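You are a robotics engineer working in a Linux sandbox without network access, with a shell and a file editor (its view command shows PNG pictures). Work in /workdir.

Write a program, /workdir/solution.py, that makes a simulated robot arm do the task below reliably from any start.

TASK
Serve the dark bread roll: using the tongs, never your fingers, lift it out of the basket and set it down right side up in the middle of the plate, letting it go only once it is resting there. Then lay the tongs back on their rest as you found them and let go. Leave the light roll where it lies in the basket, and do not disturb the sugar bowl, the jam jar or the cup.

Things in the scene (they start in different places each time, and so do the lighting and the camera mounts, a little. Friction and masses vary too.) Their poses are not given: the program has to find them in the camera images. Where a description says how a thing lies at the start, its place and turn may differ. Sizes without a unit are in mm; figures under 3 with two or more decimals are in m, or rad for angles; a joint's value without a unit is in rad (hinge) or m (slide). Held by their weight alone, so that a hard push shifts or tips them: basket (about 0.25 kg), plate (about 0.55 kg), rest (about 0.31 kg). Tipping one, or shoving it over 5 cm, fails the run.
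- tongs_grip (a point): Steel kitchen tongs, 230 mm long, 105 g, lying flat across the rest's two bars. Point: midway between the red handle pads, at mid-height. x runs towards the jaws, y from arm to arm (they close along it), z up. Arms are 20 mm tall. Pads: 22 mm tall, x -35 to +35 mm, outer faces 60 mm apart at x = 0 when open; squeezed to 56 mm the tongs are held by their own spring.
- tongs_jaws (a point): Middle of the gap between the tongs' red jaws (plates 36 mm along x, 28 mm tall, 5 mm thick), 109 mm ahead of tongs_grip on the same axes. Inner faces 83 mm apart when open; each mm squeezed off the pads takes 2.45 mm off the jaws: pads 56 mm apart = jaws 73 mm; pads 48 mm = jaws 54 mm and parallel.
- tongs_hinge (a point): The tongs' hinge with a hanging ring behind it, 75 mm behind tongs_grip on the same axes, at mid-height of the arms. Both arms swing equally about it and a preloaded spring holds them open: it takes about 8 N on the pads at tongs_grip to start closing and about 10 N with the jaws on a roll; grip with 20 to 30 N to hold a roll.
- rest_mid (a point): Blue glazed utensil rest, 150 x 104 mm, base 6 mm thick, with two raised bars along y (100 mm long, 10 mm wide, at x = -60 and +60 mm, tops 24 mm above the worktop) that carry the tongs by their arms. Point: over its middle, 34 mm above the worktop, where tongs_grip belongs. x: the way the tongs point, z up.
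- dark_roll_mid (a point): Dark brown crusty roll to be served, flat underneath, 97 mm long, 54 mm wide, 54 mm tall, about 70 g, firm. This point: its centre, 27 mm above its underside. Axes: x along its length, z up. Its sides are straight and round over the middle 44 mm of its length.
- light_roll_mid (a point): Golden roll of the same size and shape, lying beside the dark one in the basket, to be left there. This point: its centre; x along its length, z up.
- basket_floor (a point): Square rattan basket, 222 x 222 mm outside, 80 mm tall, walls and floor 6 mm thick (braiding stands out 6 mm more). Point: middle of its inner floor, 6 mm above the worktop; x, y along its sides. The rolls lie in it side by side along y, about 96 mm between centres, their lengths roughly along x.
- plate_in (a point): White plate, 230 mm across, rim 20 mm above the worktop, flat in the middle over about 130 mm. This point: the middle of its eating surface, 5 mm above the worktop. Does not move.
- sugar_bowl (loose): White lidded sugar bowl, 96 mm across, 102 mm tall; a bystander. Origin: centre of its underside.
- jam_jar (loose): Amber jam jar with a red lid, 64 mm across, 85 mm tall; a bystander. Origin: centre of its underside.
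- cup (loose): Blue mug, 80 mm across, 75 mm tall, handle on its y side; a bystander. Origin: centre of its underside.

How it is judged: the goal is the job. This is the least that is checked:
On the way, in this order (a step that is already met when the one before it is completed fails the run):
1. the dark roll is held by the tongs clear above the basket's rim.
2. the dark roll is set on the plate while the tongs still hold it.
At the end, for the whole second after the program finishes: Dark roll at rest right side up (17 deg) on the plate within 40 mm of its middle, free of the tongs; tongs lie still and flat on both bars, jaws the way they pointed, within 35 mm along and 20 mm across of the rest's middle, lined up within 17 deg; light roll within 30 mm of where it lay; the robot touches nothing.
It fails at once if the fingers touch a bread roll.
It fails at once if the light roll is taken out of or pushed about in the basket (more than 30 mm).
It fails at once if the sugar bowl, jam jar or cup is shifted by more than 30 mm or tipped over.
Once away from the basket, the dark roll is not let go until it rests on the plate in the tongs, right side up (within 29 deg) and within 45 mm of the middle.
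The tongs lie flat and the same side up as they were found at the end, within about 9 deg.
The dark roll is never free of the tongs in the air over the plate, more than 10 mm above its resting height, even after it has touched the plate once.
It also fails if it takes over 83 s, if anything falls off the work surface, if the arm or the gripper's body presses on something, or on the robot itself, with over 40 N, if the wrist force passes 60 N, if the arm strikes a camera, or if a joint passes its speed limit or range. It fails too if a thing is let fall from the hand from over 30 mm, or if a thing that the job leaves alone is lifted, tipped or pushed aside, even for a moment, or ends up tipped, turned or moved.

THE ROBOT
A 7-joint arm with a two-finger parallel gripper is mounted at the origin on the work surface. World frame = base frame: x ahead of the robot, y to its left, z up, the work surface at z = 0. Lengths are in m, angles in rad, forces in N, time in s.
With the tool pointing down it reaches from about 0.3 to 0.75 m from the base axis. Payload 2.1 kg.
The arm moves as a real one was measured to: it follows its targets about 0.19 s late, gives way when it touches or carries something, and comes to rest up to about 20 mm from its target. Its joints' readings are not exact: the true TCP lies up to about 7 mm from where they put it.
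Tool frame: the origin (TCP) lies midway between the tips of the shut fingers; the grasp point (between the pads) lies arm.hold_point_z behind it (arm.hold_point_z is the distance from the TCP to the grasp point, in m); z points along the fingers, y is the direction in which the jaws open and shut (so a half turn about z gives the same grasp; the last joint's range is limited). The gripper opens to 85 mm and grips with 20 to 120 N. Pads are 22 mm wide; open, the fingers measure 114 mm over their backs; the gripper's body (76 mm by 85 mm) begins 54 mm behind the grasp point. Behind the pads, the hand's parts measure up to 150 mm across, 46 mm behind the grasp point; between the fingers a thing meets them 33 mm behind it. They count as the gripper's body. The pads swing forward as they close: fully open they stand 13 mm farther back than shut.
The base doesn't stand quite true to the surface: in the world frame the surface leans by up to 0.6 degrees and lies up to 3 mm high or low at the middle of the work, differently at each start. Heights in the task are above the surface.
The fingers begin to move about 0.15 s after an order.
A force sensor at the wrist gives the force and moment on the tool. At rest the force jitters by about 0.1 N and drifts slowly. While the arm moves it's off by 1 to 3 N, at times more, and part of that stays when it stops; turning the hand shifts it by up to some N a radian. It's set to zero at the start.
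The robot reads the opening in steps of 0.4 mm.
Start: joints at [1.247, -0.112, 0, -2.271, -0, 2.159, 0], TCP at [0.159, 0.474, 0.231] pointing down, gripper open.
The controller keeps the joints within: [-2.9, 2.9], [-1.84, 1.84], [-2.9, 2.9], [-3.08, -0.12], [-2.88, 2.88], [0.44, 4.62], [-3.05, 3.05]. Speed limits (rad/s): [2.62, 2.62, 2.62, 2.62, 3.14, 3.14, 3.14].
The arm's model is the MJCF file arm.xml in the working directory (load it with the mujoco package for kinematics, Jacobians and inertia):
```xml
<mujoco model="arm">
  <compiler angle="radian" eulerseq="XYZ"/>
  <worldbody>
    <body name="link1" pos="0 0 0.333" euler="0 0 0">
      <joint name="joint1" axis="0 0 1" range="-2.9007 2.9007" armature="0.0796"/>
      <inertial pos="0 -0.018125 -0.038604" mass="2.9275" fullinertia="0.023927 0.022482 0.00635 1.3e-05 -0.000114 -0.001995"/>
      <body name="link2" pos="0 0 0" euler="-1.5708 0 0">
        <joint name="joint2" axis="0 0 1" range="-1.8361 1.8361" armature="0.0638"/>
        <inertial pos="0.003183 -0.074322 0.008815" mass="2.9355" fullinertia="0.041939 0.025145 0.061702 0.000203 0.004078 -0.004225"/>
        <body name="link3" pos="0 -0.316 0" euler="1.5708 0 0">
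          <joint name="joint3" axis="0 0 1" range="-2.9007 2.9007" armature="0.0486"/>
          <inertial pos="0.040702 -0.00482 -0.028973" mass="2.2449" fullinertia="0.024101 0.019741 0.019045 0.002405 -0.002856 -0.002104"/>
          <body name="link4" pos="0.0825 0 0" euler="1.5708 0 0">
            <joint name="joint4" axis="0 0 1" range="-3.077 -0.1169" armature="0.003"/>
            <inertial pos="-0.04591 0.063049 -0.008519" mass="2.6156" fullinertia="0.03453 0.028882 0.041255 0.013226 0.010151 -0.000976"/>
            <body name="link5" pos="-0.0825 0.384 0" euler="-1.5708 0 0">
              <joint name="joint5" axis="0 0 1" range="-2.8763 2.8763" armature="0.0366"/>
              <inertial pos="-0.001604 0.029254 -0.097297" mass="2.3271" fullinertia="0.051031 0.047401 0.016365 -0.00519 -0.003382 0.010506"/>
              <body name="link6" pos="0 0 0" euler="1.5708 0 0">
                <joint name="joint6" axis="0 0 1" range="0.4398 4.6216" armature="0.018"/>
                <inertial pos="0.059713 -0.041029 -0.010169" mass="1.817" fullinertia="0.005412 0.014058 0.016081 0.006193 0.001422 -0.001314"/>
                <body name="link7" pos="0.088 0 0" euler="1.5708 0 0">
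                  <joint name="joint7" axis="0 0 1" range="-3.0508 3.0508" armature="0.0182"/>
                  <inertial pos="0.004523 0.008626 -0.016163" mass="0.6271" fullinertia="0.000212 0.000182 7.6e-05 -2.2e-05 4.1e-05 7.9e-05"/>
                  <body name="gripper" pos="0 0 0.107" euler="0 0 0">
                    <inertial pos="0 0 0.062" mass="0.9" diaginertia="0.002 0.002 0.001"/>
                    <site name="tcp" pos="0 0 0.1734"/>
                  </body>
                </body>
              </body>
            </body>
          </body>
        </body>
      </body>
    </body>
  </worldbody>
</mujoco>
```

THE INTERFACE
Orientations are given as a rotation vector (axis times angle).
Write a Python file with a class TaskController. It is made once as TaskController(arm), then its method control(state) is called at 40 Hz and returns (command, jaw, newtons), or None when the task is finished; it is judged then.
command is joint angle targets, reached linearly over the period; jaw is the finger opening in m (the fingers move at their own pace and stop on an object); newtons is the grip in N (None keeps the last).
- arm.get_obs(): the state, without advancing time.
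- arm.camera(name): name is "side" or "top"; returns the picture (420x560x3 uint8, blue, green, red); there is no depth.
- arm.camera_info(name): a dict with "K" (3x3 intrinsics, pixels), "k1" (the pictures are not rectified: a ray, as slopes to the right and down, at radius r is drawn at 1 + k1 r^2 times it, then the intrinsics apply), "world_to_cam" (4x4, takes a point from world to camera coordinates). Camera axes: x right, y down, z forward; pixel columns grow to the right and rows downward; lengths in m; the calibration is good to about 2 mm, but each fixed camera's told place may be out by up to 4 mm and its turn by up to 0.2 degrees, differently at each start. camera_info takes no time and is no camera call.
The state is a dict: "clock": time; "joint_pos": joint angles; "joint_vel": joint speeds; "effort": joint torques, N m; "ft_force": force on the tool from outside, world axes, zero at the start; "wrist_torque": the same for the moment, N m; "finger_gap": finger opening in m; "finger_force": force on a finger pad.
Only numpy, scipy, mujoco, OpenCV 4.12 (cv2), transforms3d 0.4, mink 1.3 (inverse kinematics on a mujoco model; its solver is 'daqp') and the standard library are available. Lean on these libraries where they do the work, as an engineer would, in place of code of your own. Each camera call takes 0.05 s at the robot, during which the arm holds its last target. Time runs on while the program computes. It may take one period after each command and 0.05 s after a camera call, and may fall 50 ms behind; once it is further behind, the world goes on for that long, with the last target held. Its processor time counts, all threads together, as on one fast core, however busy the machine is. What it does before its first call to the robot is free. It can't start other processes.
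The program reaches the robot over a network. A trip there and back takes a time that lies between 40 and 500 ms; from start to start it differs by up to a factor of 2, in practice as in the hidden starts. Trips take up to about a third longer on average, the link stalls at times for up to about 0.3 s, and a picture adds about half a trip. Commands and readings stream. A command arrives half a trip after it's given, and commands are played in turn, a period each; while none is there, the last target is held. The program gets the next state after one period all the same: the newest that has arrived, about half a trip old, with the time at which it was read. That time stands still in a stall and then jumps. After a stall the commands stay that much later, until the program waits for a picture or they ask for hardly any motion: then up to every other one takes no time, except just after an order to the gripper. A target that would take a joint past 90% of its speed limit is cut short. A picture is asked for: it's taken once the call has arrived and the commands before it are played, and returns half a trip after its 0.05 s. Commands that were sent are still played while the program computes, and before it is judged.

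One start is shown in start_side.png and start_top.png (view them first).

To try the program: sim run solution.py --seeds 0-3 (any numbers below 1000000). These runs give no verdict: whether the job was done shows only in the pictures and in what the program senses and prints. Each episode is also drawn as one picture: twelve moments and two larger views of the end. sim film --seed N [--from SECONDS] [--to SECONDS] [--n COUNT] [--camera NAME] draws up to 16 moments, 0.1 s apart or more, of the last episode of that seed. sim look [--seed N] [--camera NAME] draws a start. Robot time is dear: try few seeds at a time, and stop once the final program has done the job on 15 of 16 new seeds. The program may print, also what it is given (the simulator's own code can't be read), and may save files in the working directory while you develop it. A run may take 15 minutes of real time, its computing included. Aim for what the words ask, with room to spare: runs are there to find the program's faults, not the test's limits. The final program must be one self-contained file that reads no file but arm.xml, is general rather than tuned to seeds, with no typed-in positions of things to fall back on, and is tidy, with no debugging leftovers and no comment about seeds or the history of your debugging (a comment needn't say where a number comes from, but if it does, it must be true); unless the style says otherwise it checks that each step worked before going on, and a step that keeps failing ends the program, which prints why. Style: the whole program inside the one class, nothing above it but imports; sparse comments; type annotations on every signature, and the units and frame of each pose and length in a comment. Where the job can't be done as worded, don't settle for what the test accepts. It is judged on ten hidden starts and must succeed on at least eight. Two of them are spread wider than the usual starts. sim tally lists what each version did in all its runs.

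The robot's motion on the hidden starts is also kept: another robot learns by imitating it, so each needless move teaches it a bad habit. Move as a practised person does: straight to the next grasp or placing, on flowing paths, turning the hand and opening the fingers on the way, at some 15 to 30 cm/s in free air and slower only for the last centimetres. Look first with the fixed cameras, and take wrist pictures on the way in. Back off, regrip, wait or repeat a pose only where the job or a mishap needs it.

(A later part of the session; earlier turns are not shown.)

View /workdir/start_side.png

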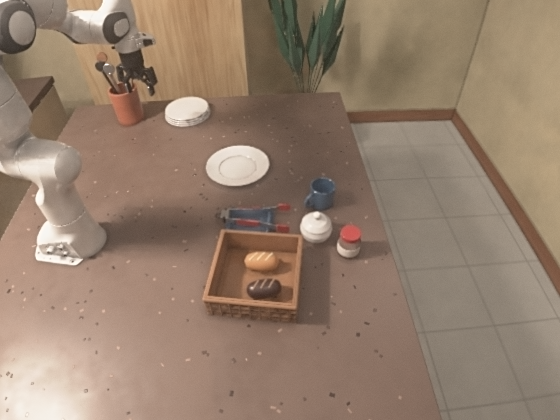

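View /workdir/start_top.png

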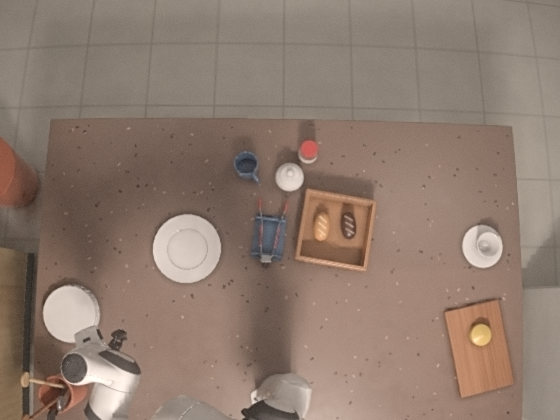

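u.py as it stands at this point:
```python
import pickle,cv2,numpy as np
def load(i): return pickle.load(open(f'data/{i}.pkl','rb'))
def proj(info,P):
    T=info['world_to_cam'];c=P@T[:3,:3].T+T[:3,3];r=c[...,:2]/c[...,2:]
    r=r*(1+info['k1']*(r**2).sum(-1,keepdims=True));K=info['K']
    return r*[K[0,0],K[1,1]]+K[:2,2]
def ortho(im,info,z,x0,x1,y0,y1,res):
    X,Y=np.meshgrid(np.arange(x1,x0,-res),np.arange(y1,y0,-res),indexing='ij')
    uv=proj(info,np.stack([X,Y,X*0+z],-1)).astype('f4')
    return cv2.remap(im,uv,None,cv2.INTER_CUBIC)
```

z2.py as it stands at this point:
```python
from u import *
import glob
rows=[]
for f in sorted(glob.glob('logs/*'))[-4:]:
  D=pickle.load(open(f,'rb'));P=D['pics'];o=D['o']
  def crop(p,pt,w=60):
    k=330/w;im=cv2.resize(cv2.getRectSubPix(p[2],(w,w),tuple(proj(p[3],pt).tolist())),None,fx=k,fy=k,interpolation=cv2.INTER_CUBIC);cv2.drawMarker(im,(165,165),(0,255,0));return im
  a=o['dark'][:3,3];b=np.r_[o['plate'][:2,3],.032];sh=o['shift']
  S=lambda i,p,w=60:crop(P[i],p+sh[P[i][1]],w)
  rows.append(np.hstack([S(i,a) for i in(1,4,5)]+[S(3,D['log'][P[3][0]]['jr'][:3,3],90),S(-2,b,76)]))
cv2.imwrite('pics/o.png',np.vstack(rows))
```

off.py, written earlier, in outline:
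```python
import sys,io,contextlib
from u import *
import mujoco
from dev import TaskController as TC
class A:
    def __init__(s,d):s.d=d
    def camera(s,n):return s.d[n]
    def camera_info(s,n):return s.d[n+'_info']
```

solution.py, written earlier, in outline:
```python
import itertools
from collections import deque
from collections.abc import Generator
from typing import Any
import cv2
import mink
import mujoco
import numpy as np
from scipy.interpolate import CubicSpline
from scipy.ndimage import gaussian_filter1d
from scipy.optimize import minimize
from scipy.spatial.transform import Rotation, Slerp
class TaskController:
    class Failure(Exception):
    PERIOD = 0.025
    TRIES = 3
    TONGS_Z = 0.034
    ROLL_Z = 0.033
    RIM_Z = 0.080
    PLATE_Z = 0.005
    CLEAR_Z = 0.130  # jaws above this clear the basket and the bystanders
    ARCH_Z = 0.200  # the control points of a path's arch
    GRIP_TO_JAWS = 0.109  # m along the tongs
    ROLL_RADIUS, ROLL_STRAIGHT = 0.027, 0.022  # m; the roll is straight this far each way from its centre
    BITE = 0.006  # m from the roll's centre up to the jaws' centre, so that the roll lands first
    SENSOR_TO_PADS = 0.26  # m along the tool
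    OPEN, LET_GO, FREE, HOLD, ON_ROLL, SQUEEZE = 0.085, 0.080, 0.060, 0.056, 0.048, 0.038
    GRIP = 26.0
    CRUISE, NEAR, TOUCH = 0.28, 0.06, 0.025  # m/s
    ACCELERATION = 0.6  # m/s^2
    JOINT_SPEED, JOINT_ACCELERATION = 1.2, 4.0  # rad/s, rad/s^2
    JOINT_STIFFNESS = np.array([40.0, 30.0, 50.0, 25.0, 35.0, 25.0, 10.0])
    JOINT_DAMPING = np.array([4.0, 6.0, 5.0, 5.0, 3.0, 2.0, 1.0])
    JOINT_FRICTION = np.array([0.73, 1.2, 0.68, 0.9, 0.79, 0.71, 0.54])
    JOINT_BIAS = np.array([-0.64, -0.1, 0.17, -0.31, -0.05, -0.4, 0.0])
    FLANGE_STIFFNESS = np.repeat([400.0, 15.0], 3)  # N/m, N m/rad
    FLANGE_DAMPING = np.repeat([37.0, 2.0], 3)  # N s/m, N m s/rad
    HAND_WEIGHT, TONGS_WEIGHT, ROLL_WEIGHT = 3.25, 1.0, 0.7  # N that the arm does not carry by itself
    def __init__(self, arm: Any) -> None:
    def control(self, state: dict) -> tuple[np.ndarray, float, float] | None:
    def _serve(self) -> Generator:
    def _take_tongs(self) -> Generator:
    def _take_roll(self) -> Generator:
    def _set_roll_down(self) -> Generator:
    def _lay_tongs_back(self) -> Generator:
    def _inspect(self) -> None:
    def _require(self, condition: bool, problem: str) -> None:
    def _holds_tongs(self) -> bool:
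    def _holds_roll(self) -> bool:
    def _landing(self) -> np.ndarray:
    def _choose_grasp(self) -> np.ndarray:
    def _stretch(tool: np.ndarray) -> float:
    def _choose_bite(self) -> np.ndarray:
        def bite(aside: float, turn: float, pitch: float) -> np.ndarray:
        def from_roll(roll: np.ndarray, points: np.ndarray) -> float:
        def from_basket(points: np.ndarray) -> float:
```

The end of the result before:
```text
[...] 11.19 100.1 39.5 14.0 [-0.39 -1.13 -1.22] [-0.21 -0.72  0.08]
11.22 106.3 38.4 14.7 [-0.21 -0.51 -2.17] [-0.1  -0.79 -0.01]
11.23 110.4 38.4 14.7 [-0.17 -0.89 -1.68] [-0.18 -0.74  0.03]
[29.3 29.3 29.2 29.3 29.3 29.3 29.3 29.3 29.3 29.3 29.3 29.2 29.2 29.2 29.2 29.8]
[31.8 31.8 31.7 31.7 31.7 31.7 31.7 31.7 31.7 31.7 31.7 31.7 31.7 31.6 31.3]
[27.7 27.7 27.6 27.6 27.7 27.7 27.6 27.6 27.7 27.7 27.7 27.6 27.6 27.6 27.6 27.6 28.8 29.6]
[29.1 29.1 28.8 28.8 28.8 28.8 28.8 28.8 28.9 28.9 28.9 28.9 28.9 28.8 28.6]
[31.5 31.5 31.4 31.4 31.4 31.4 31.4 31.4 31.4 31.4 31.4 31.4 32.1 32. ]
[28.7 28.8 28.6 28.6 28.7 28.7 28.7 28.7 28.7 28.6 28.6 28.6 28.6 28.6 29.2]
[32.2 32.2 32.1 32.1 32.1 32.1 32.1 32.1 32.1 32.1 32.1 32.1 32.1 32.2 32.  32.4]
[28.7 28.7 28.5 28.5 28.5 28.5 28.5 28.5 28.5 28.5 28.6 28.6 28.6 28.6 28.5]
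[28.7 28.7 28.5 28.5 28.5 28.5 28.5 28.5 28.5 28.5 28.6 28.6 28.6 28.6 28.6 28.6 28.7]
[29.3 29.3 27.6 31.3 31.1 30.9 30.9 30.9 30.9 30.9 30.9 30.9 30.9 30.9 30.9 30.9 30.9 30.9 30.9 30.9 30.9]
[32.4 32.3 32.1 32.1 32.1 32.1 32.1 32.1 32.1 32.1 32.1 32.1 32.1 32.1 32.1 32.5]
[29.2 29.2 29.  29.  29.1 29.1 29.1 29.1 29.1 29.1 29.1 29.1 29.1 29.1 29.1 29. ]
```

```bash
cd /workdir; cp dev.py dev2.py; cat >> dev2.py <<'E'
_B2=TaskController
class TaskController(_B2):
    def _set_fingers(s,o):
        if o==s.SQUEEZE: s.arm.camera('side')
        yield from super()._set_fingers(o)
        if o==s.SQUEEZE:
            s.arm.camera('side')
            for z in (.05,.062,.075,.09,.13):
                yield from s._rise(z); s.arm.camera('side')
            raise s.Failure('debug stop')
    def _lay_tongs_back(s):
        raise s.Failure('x')
        yield
E
sim run dev2.py --seeds 9-9; cat > z2.py <<'E'
from u import *
import glob
D=pickle.load(open(sorted(glob.glob('logs/*'))[-1],'rb'));P=D['pics'];o=D['o'];L=D['log']
def crop(p,pt,w=70):
    k=420/w;im=cv2.resize(cv2.getRectSubPix(p[2],(w,w),tuple(proj(p[3],pt).tolist())),None,fx=k,fy=k,interpolation=cv2.INTER_CUBIC);cv2.drawMarker(im,(210,210),(0,255,0));return cv2.convertScaleAbs(im,alpha=1.5)
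I=[crop(p,L[min(p[0],len(L)-1)]['jr'][:3,3]+o['shift']['side']) for p in P[3:11]]
I+=[I[0]*0]*(8-len(I))
cv2.imwrite('pics/o.png',np.vstack([np.hstack(I[:4]),np.hstack(I[4:8])]))
E
python z2.py
```

View /workdir/pics/o.png

```text
seed 9: ran (15.22 s, 0.37 s of it while the program computed)
  peaks (forces smoothed over 0.04 s; joint_speed as a share of its limit): {'wrist_N': 4.62, 'joint_speed': 0.46}
  printed:
    DBG survey [-9.7 -0.2] 0.9583243131637573
    DBG gaps [11. 24.  7.] [ 2.  3. 44.]
    DBG lean 16.0
    DBG grasp [-0.2 -1.1 -4.1] 0.96 moved [ 2.2 -0.5]
    DBG jaws [5.5 3.9 2. ] [4.5 0.6 4.7] 0.57
    Taking the tongs back: the roll slipped from the tongs.
    Stopped: x.
    logs/1799214417.92.pkl
seed 9 drawn, picture: /workdir/pics/film_39_9.png
1 run
```

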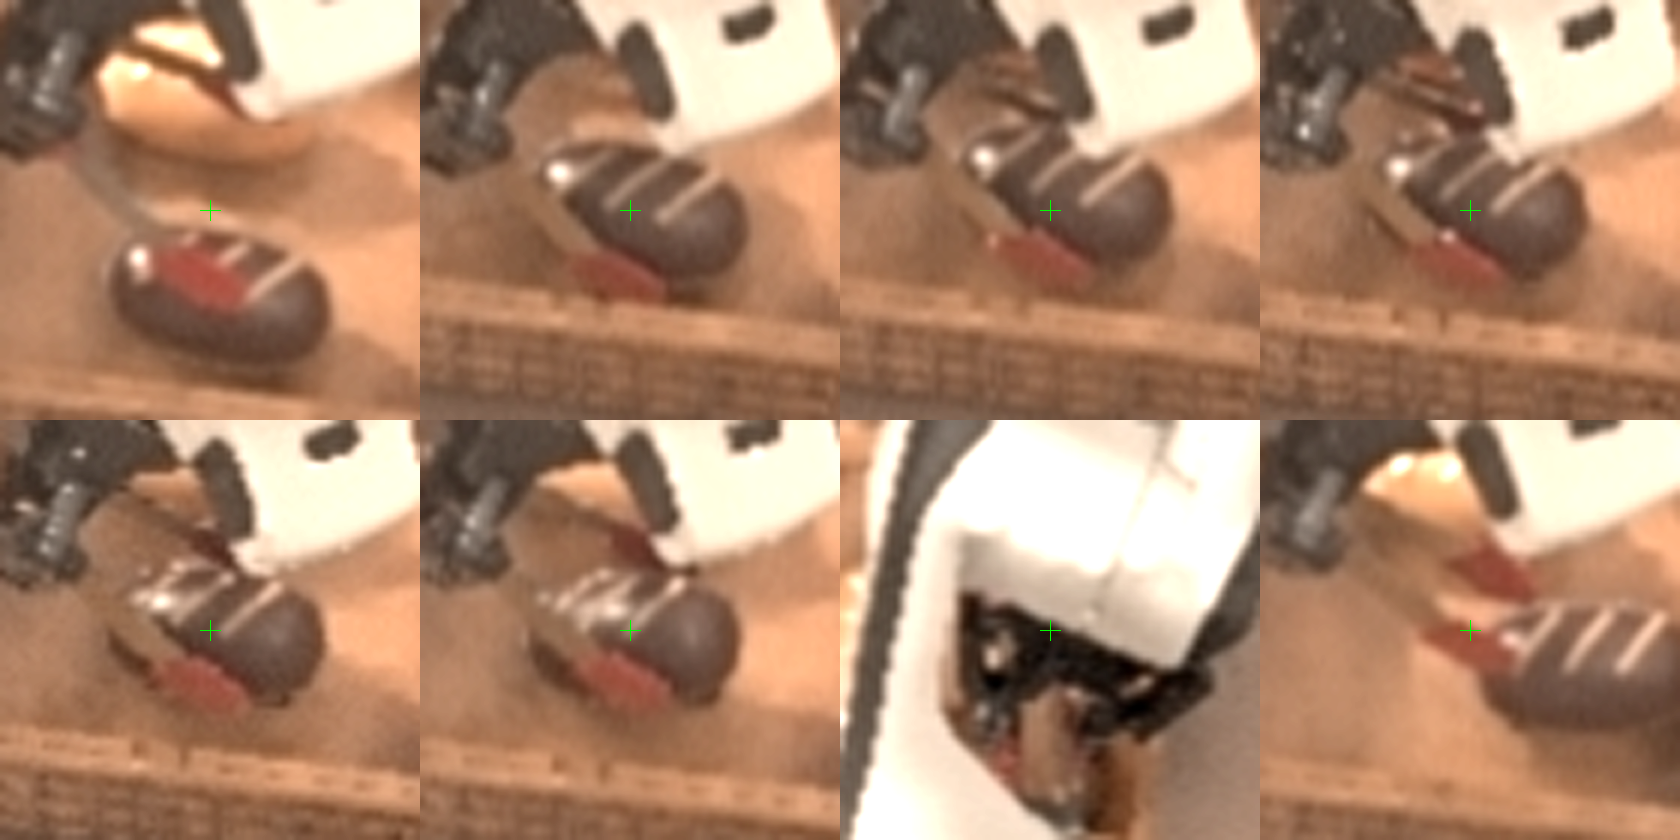

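```bash
cd /workdir; cat > bite.py <<'E'
import mujoco,numpy as np,sys
from multiprocessing import Pool
def sim(a):
    dx,dz,pitch,yaw,toe,dy,sol=a
    arms=''.join(f'''<body pos="-.184 0 0"><joint name="h{s}" axis="0 0 {s}" damping=".02" armature="1e-4"/><geom type="box" size=".018 .0025 .014" pos=".184 {s*(.0295+toe*.184)} 0" euler="0 0 {-s*0}" mass=".02" contype="2" conaffinity="1"/></body>''' for s in(1,-1))
    m=mujoco.MjModel.from_xml_string(f'''<mujoco><compiler angle="radian" eulerseq="zyx"/><option timestep=".002" cone="elliptic" impratio="10" integrator="implicitfast"/><default><geom friction=".8" solref="{sol} 1" solimp=".95 .99 .001"/></default><worldbody><geom type="plane" size="1 1 1" contype="4" conaffinity="4"/>
    <body pos="{dx} {dy} {.027+dz}"><joint name="z" type="slide" axis="0 0 1" damping="500"/><inertial pos="0 0 0" mass="2" diaginertia="1 1 1"/><body euler="{yaw} {pitch} 0">{arms}</body></body>
    <body name="r" pos="0 0 .027"><freejoint/><geom type="capsule" size=".027 .0216" euler="0 1.5708 0" mass=".065" contype="5" conaffinity="5"/><geom type="box" size=".025 .012 .003" pos="0 0 -.024" mass=".005" contype="4" conaffinity="4"/></body></worldbody>
    <equality><joint joint1="h1" joint2="h-1" solref=".004 1"/></equality><actuator><position joint="z" kp="20000"/></actuator></mujoco>''')
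    d=mujoco.MjData(m);d.qpos[1:3]=.05-toe
    for i in range(1500):
        t=i*.002;d.qfrc_applied[1:3]=-min(1.4,.1+t*4);d.ctrl[0]=np.clip(t-.7,0,.6)*.2+.001;mujoco.mj_step(m,d)
    b=d.body('r')
    return 'XX' if b.xpos[2]<.06 else f'{np.degrees(np.arcsin(b.xmat[6])):.0f}'
if __name__=='__main__':
  with Pool(4) as p:
    dxs=np.arange(-25,16,5)
    for toe,sol,yaw in((.0066,.01,.05),(.0066,.004,.05),(.002,.004,.05),(-.003,.004,.05)):
      print('toe',toe,sol,'dx',dxs)
      for dz in(18,14,10,6,2,-2):
        print(f'{dz:3d} |',*[f'{r:>4}' for r in p.map(sim,[(x/1e3,dz/1e3,.77,yaw,toe,.003,sol) for x in dxs])])
E
python bite.py
```

```text
toe 0.0066 0.01 dx [-25 -20 -15 -10  -5   0   5  10  15]
 18 |  -76  -16   -7   -4   -1    2    5    8   18
 14 |  -35   -6   -2   -1   -0    1    2    3    7
 10 |  -11   -3   -1   -0   -0    0    1    2    3
  6 |   -3   -1   -1   -0    0    0    1    1    2
  2 |   -2   -1   -0    0    0    0    0    1    1
 -2 |   -4   -2   -1   -0    0    0    0    0    1
toe 0.0066 0.004 dx [-25 -20 -15 -10  -5   0   5  10  15]
 18 |  -87  -80   -5  -30   -1   35    3    4   10
 14 |  -70  -38  -59   -1   -0    1    1    2    4
 10 |  -52  -76   -1   -0    0    1    1    1    2
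  6 |  -51   -1   -1   -0    1    2    1    1    1
  2 |   -1   -0   -1    3    6    6    2    1    1
 -2 |  -50   -1   -1    1    4    6    5    2    1
toe 0.002 0.004 dx [-25 -20 -15 -10  -5   0   5  10  15]
 18 |  -86  -83  -47  -67  -26    1    3    4    9
 14 |  -64  -64  -57   -1   -0    0    1    2    4
 10 |  -44  -45   -1   -1    1    1    1    1    2
  6 |  -21   -1   -0    0   -0    1    1    1    1
  2 |   -1   -1   -0    0    1    1    1    1    1
 -2 |  -48  -59   -0    1   -0    1    1    1    1
toe -0.003 0.004 dx [-25 -20 -15 -10  -5   0   5  10  15]
 18 |  -86  -87  -54   -3   -8    1    3    4    9
 14 |  -51  -83  -31   -1   -0    1    1    2    4
 10 |  -61  -65   -1   -0    1   -0    1    1    2
  6 |  -65   -1   -1   -0    1    1    1    0    2
  2 |   -1   -1    0   -0    1    1    1    1    0
 -2 |  -86  -49   -1   -0   -0   -0    0    0    0
```

```bash
cd /workdir; sed -i 's/for toe,sol,yaw in(.*/for toe,sol,yaw in((.01,.004,.05),(.016,.004,.05),(.03,.004,.05),(.016,.01,.0)):/' bite.py; python bite.py; python - <<'E'
import pickle,glob,numpy as np
np.set_printoptions(precision=1,suppress=True)
for f in sorted(glob.glob('logs0/*'))+sorted(glob.glob('logs/*'))[:-1]:
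    D=pickle.load(open(f,'rb'));L=D['log'];ff=np.array([l['finger_force'] for l in L]);h=np.where(ff>20)[0];h=h[h>h[-1]-260];z=np.array([l['jm'][2,3] for l in L])*1e3;F=np.array([l['ft_force'][2] for l in L])
    a=h[-1]-45;S=F[a:h[-1]]-np.median(F[a:a+15]);k=a+np.argmax(S>1.2);print(f[-8:],'gap',round(L[h[20]]['finger_gap']*1e3,1),'pick z',round(z[h[2]],1),'first',round(z[k],1),'last',round(z[h[-1]],1))
E
```

```text
toe 0.01 0.004 dx [-25 -20 -15 -10  -5   0   5  10  15]
 18 |  -86  -85  -49  -45   -1    5    4    4   10
 14 |  -78  -14  -33   -1   -0    0    1    2    4
 10 |  -80  -36   -1    3    4    6    5    2    2
  6 |  -82   -1    6   11   12   13   10    5    1
  2 |   -1   -1   11   16   16   16   12    9    4
 -2 |  -17   -1    1   13   16   16   15   12    8
toe 0.016 0.004 dx [-25 -20 -15 -10  -5   0   5  10  15]
 18 |  -86  -82  -50   -3   -0    4    5    5   11
 14 |  -61  -32   -2   -1    2    8   12    9    5
 10 |  -66   -2    1    8   15   18   19   13    8
  6 |  -33   -1   17   23   22   24   21   18   13
  2 |   -2    2   25   26   26   25   23   20   17
 -2 |  -75  -16    6   18   26   23   25   23   21
toe 0.03 0.004 dx [-25 -20 -15 -10  -5   0   5  10  15]
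 18 |  -87  -85   -6   -3    1    5   12   19   25
 14 |  -64  -58  -87    2    8   18   25   25   24
 10 |  -66  -19   22   26   29   29   31   29   27
  6 |   -2  -10   32   33   32   25   31   33   27
  2 |  -72    6   13   34   36   34   32   31   28
 -2 |  -34  -24    8   22   32   35   33   33   30
toe 0.016 0.01 dx [-25 -20 -15 -10  -5   0   5  10  15]
 18 |  -64  -12   -6   -4   -1    2    5    7   19
 14 |  -17   -5   -2   -1   -1    1    2    3    7
 10 |   -6   -2   -0   -0   -0    1    1    2    4
  6 |   -3   -1    0   -0    0    1    1    1    2
  2 |   -1    0    0   -0    1    1    1    1    1
 -2 |   -3   -1    0   -0   -0    1    1    1    1
4.97.pkl gap 47.4 pick z 40.5 first 37.1 last 34.5
2.73.pkl gap 47.0 pick z 41.3 first 45.5 last 40.0
6.44.pkl gap 47.0 pick z 38.9 first 37.1 last 34.5
1.55.pkl gap 47.4 pick z 39.7 first 37.0 last 36.1
3.15.pkl gap 47.0 pick z 43.5 first 44.0 last 40.2
2.46.pkl gap 47.8 pick z 38.9 first 33.8 last 31.4
0.58.pkl gap 47.0 pick z 39.4 first 35.3 last 32.1
5.50.pkl gap 47.4 pick z 40.3 first 50.8 last 36.8
0.64.pkl gap 47.4 pick z 41.5 first 40.3 last 37.8
0.34.pkl gap 47.0 pick z 39.0 first 36.5 last 35.8
7.80.pkl gap 47.0 pick z 39.8 first 36.1 last 35.1
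3.91.pkl gap 47.4 pick z 41.1 first 37.6 last 35.2
```

```bash
cd /workdir; cat > v2.py <<'E'
from u import *
from solution import TaskController as TC
from off import A
np.set_printoptions(precision=1,suppress=True,linewidth=200)
def feats(im):
    im=im.astype('f4');B=np.ones((3,3));cl=lambda x:cv2.morphologyEx(x,cv2.MORPH_CLOSE,B);op=lambda x:cv2.morphologyEx(x,cv2.MORPH_OPEN,B)
    b,g,r=cv2.split(np.log(im+8));b0,g0,r0=cv2.split(np.log(im+1));b2,g2,r2=cv2.split(np.log(im+30))
    return dict(cur=cl(b-r)-.3*op(r),br=cl(b-r),bg=cl(b-g),bg0=b0-g0,bg2=cl(b2-g2),mix=cl(b-g)-.1*op(r),gm=cl(b+.3*r-1.3*g),gm2=b+.5*r-1.5*g-.1*op(r))
res={};cs=[]
for i in range(24):
    c=TC(A(load(i)));import io,contextlib
    with contextlib.redirect_stdout(io.StringIO()):c._survey()
    top,side=c._look('top'),c._look('side');ft,fs=feats(c.arm.d['top']),feats(c.arm.d['side']);cs.append(c.dark[1,3])
    for k in ft:
        top['f']=ft[k];side['f']=fs[k];a,s=c._fit(top,'f',c._roll_shape(),c.dark,turn=True);b,s2=c._fit(side,'f',c._roll_shape(),a,turn=True)
        res.setdefault(k,[]).append([*(1e3*(a-c.dark)[:2,3]),np.degrees(c._yaw(a)-c._yaw(c.dark)),*(1e3*(b-a)[:2,3]),np.degrees(c._yaw(b)-c._yaw(a)),10*s,10*s2])
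near=np.array(cs)<0
for k,v in res.items():
    v=np.array(v);print(k,'near',v[near].mean(0),v[near].std(0),'far',v[~near].mean(0),v[~near].std(0))
E
OMP_NUM_THREADS=1 python v2.py; cat > v3.py <<'E'
from u import *
import glob
from solution import TaskController as TC
np.set_printoptions(precision=1,suppress=True,linewidth=200)
c=TC(None);T=[]
for f in sorted(glob.glob('logs/*'))[:-1]:
    D=pickle.load(open(f,'rb'));p=D['pics'][3];L=D['log'];e=L[p[0]+2]['jm'].copy();im=p[2].astype('f4');v=dict(p[3],shift=D['o']['shift']['side'])
    ray=e[:3,3]-np.linalg.inv(v['world_to_cam'])[:3,3];ac=np.linalg.svd(ray[None])[2][1:];out=[]
    for off in(8,200):
        b,g,r=cv2.split(np.log(im+off));v['red']=r-2*g+b
        J=c._jaws_shape(.056)
        for sh in(J,J[:1],J[1:]):
            s,m=c._fit(v,'red',sh,e,axes=ac,reach=.012);out.append(f'{1e3*(s-e)[:3,3]} {m:.2f}'.ljust(23))
    print(*out)
    k=5;I=cv2.resize(v['red']*900,None,fx=k,fy=k,interpolation=cv2.INTER_CUBIC).clip(0,255).astype('u1');I=cv2.cvtColor(I,8);C=cv2.resize(p[2],None,fx=k,fy=k,interpolation=cv2.INTER_CUBIC)
    for X in(I,C):
        for j in J:cv2.polylines(X,[cv2.convexHull(((c._project(v,c._apply(e,j))+.5)*k).astype('i4'))],True,(0,255,0),1)
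    T.append(np.vstack([cv2.getRectSubPix(X,(200,280),tuple((c._project(v,e[:3,3])*k).tolist())) for X in(I,C)]))
cv2.imwrite('pics/o.png',np.hstack(T))
E
python v3.py
```

View /workdir/pics/o.png

```text
cur near [-0.  -0.  -0.   2.9 -1.2  1.7  8.8  8.9] [0.1 0.  0.1 1.9 3.2 2.8 0.3 0.3] far [-0.   0.   0.   0.6 -2.9  0.3  8.7  7.8] [ 0.   0.   0.   3.2 23.4 16.1  0.3  1.5]
br near [-2.5 -2.7  4.1  0.7  6.2  5.5  6.5  7.4] [ 6.5  4.9 13.   7.2  8.7 15.6  0.7  0.7] far [-2.2  1.7  4.9  2.   5.6 -5.5  6.5  7.4] [ 7.3  5.5 12.2 10.1  8.7 15.6  0.7  0.6]
bg near [-0.6 -0.7  3.6  1.5  2.8  2.7  7.7  8.1] [ 3.1  2.7  9.2  4.1  5.5 10.   0.5  0.5] far [-0.8  0.7 -4.9  0.8  5.9  4.1  7.7  7.8] [ 4.5  2.4  4.5  7.   6.4 13.   0.8  0.8]
bg0 near [-5.8 -1.3  4.7  4.7  5.2  2.3  6.2  7.1] [ 7.2  5.2 12.9  6.1  9.4 13.7  0.7  0.9] far [-8.5  1.7 -5.4  4.5  8.9  7.7  5.7  6.7] [ 4.5  7.8  9.6  5.7 11.2 17.6  1.4  1.1]
bg2 near [ 0.1 -0.1  1.7  2.1  0.4  1.7  8.4  8.6] [1.1 1.3 4.1 2.8 4.1 4.2 0.3 0.3] far [-1.   0.2 -4.1  0.7  5.   6.   8.4  7.9] [ 1.   1.1  2.7  2.9  6.5 12.   0.4  1.1]
mix near [ 0.5 -0.1  0.6  2.4 -0.5  1.7  9.   8.9] [0.7 0.6 1.2 2.  3.2 2.  0.2 0.2] far [-0.1  0.2 -2.7  0.9  2.6 13.3  8.9  7.8] [ 0.7  0.7  1.7  4.3  9.2 26.9  0.3  1.6]
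gm near [ 0.2 -0.2  2.7  1.8  1.4  2.2  8.4  8.4] [1.9 1.7 5.4 3.1 4.4 5.9 0.3 0.3] far [-1.   0.6 -5.7  0.9  5.6  6.3  8.3  7.9] [ 3.   1.6  3.8  5.   6.  12.1  0.6  0.9]
gm2 near [ 0.1  0.5 -0.6  3.1 -1.4  1.5  8.9  8.4] [0.9 0.7 1.7 2.  3.3 2.9 0.2 0.4] far [-0.9 -0.4 -4.8  1.4 -1.2  9.9  8.8  7.7] [ 1.2  0.8  3.1  3.6 25.2 19.9  0.4  1.3]
[0.6 1.1 0.8] 0.91      [1.4 1.1 0.6] 0.95      [-0.3  1.2  1.1] 0.89   [0.4 1.2 0.9] 0.93      [0.7 1.2 0.8] 0.97      [-0.3  0.9  0.8] 0.92  
[-0.  -0.1 -0.1] 0.89   [ 0.5 -1.1 -1.4] 0.95   [-0.4  1.5  1.9] 0.91   [ 0.4 -0.  -0. ] 0.93   [ 1.  -0.7 -0.8] 0.97   [0.2 0.9 1.2] 0.93     
[-0.  -0.1 -0.2] 0.94   [ 0.7 -0.8 -1.3] 0.96   [-0.6  0.5  0.7] 0.94   [ 0.2 -0.1 -0.1] 0.95   [ 0.6 -0.4 -0.7] 0.98   [-0.4  0.4  0.7] 0.95  
[-0.5  0.1  0.1] 0.88   [ 0.5 -1.2 -1.4] 0.95   [-2.3  2.   2.2] 0.89   [-0.1  0.2  0.2] 0.93   [ 0.3 -0.4 -0.5] 0.97   [-0.9  1.2  1.3] 0.91  
[0.7 1.  0.5] 0.88      [0.3 1.3 0.8] 0.94      [1.3 0.5 0.1] 0.87      [0.9 0.7 0.3] 0.91      [0.2 1.3 0.8] 0.96      [ 1.9  0.1 -0.3] 0.89  
[0.7 1.7 0.8] 0.77      [-1.3  0.4  0.3] 0.92   [4.9 4.6 2.1] 0.79      [1.1 2.1 1. ] 0.75      [-1.5  1.4  0.8] 0.95   [8.6 3.6 1.3] 0.78     
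[5.8 4.  2.1] 0.57      [6.  4.9 2.6] 0.92      [-0.1  0.2  0.1] 0.55   [5.3 4.2 2.2] 0.57      [6.1 5.6 2.9] 0.95      [-2.3 -3.5 -1.9] 0.48  
[0.4 1.9 1.1] 0.72      [1.2 3.3 1.8] 0.94      [-1.7 -1.  -0.5] 0.72   [-0.4  2.2  1.2] 0.70   [0.6 3.7 2. ] 0.97      [-2.3 -2.2 -1.2] 0.72  
[-1.3  3.7  2.6] 0.58   [-1.4  3.6  2.5] 0.92   [1.3 5.7 3.9] 0.54      [-1.9  4.2  2.9] 0.53   [-1.9  4.5  3.1] 0.96   [0.8 5.1 3.4] 0.38
```

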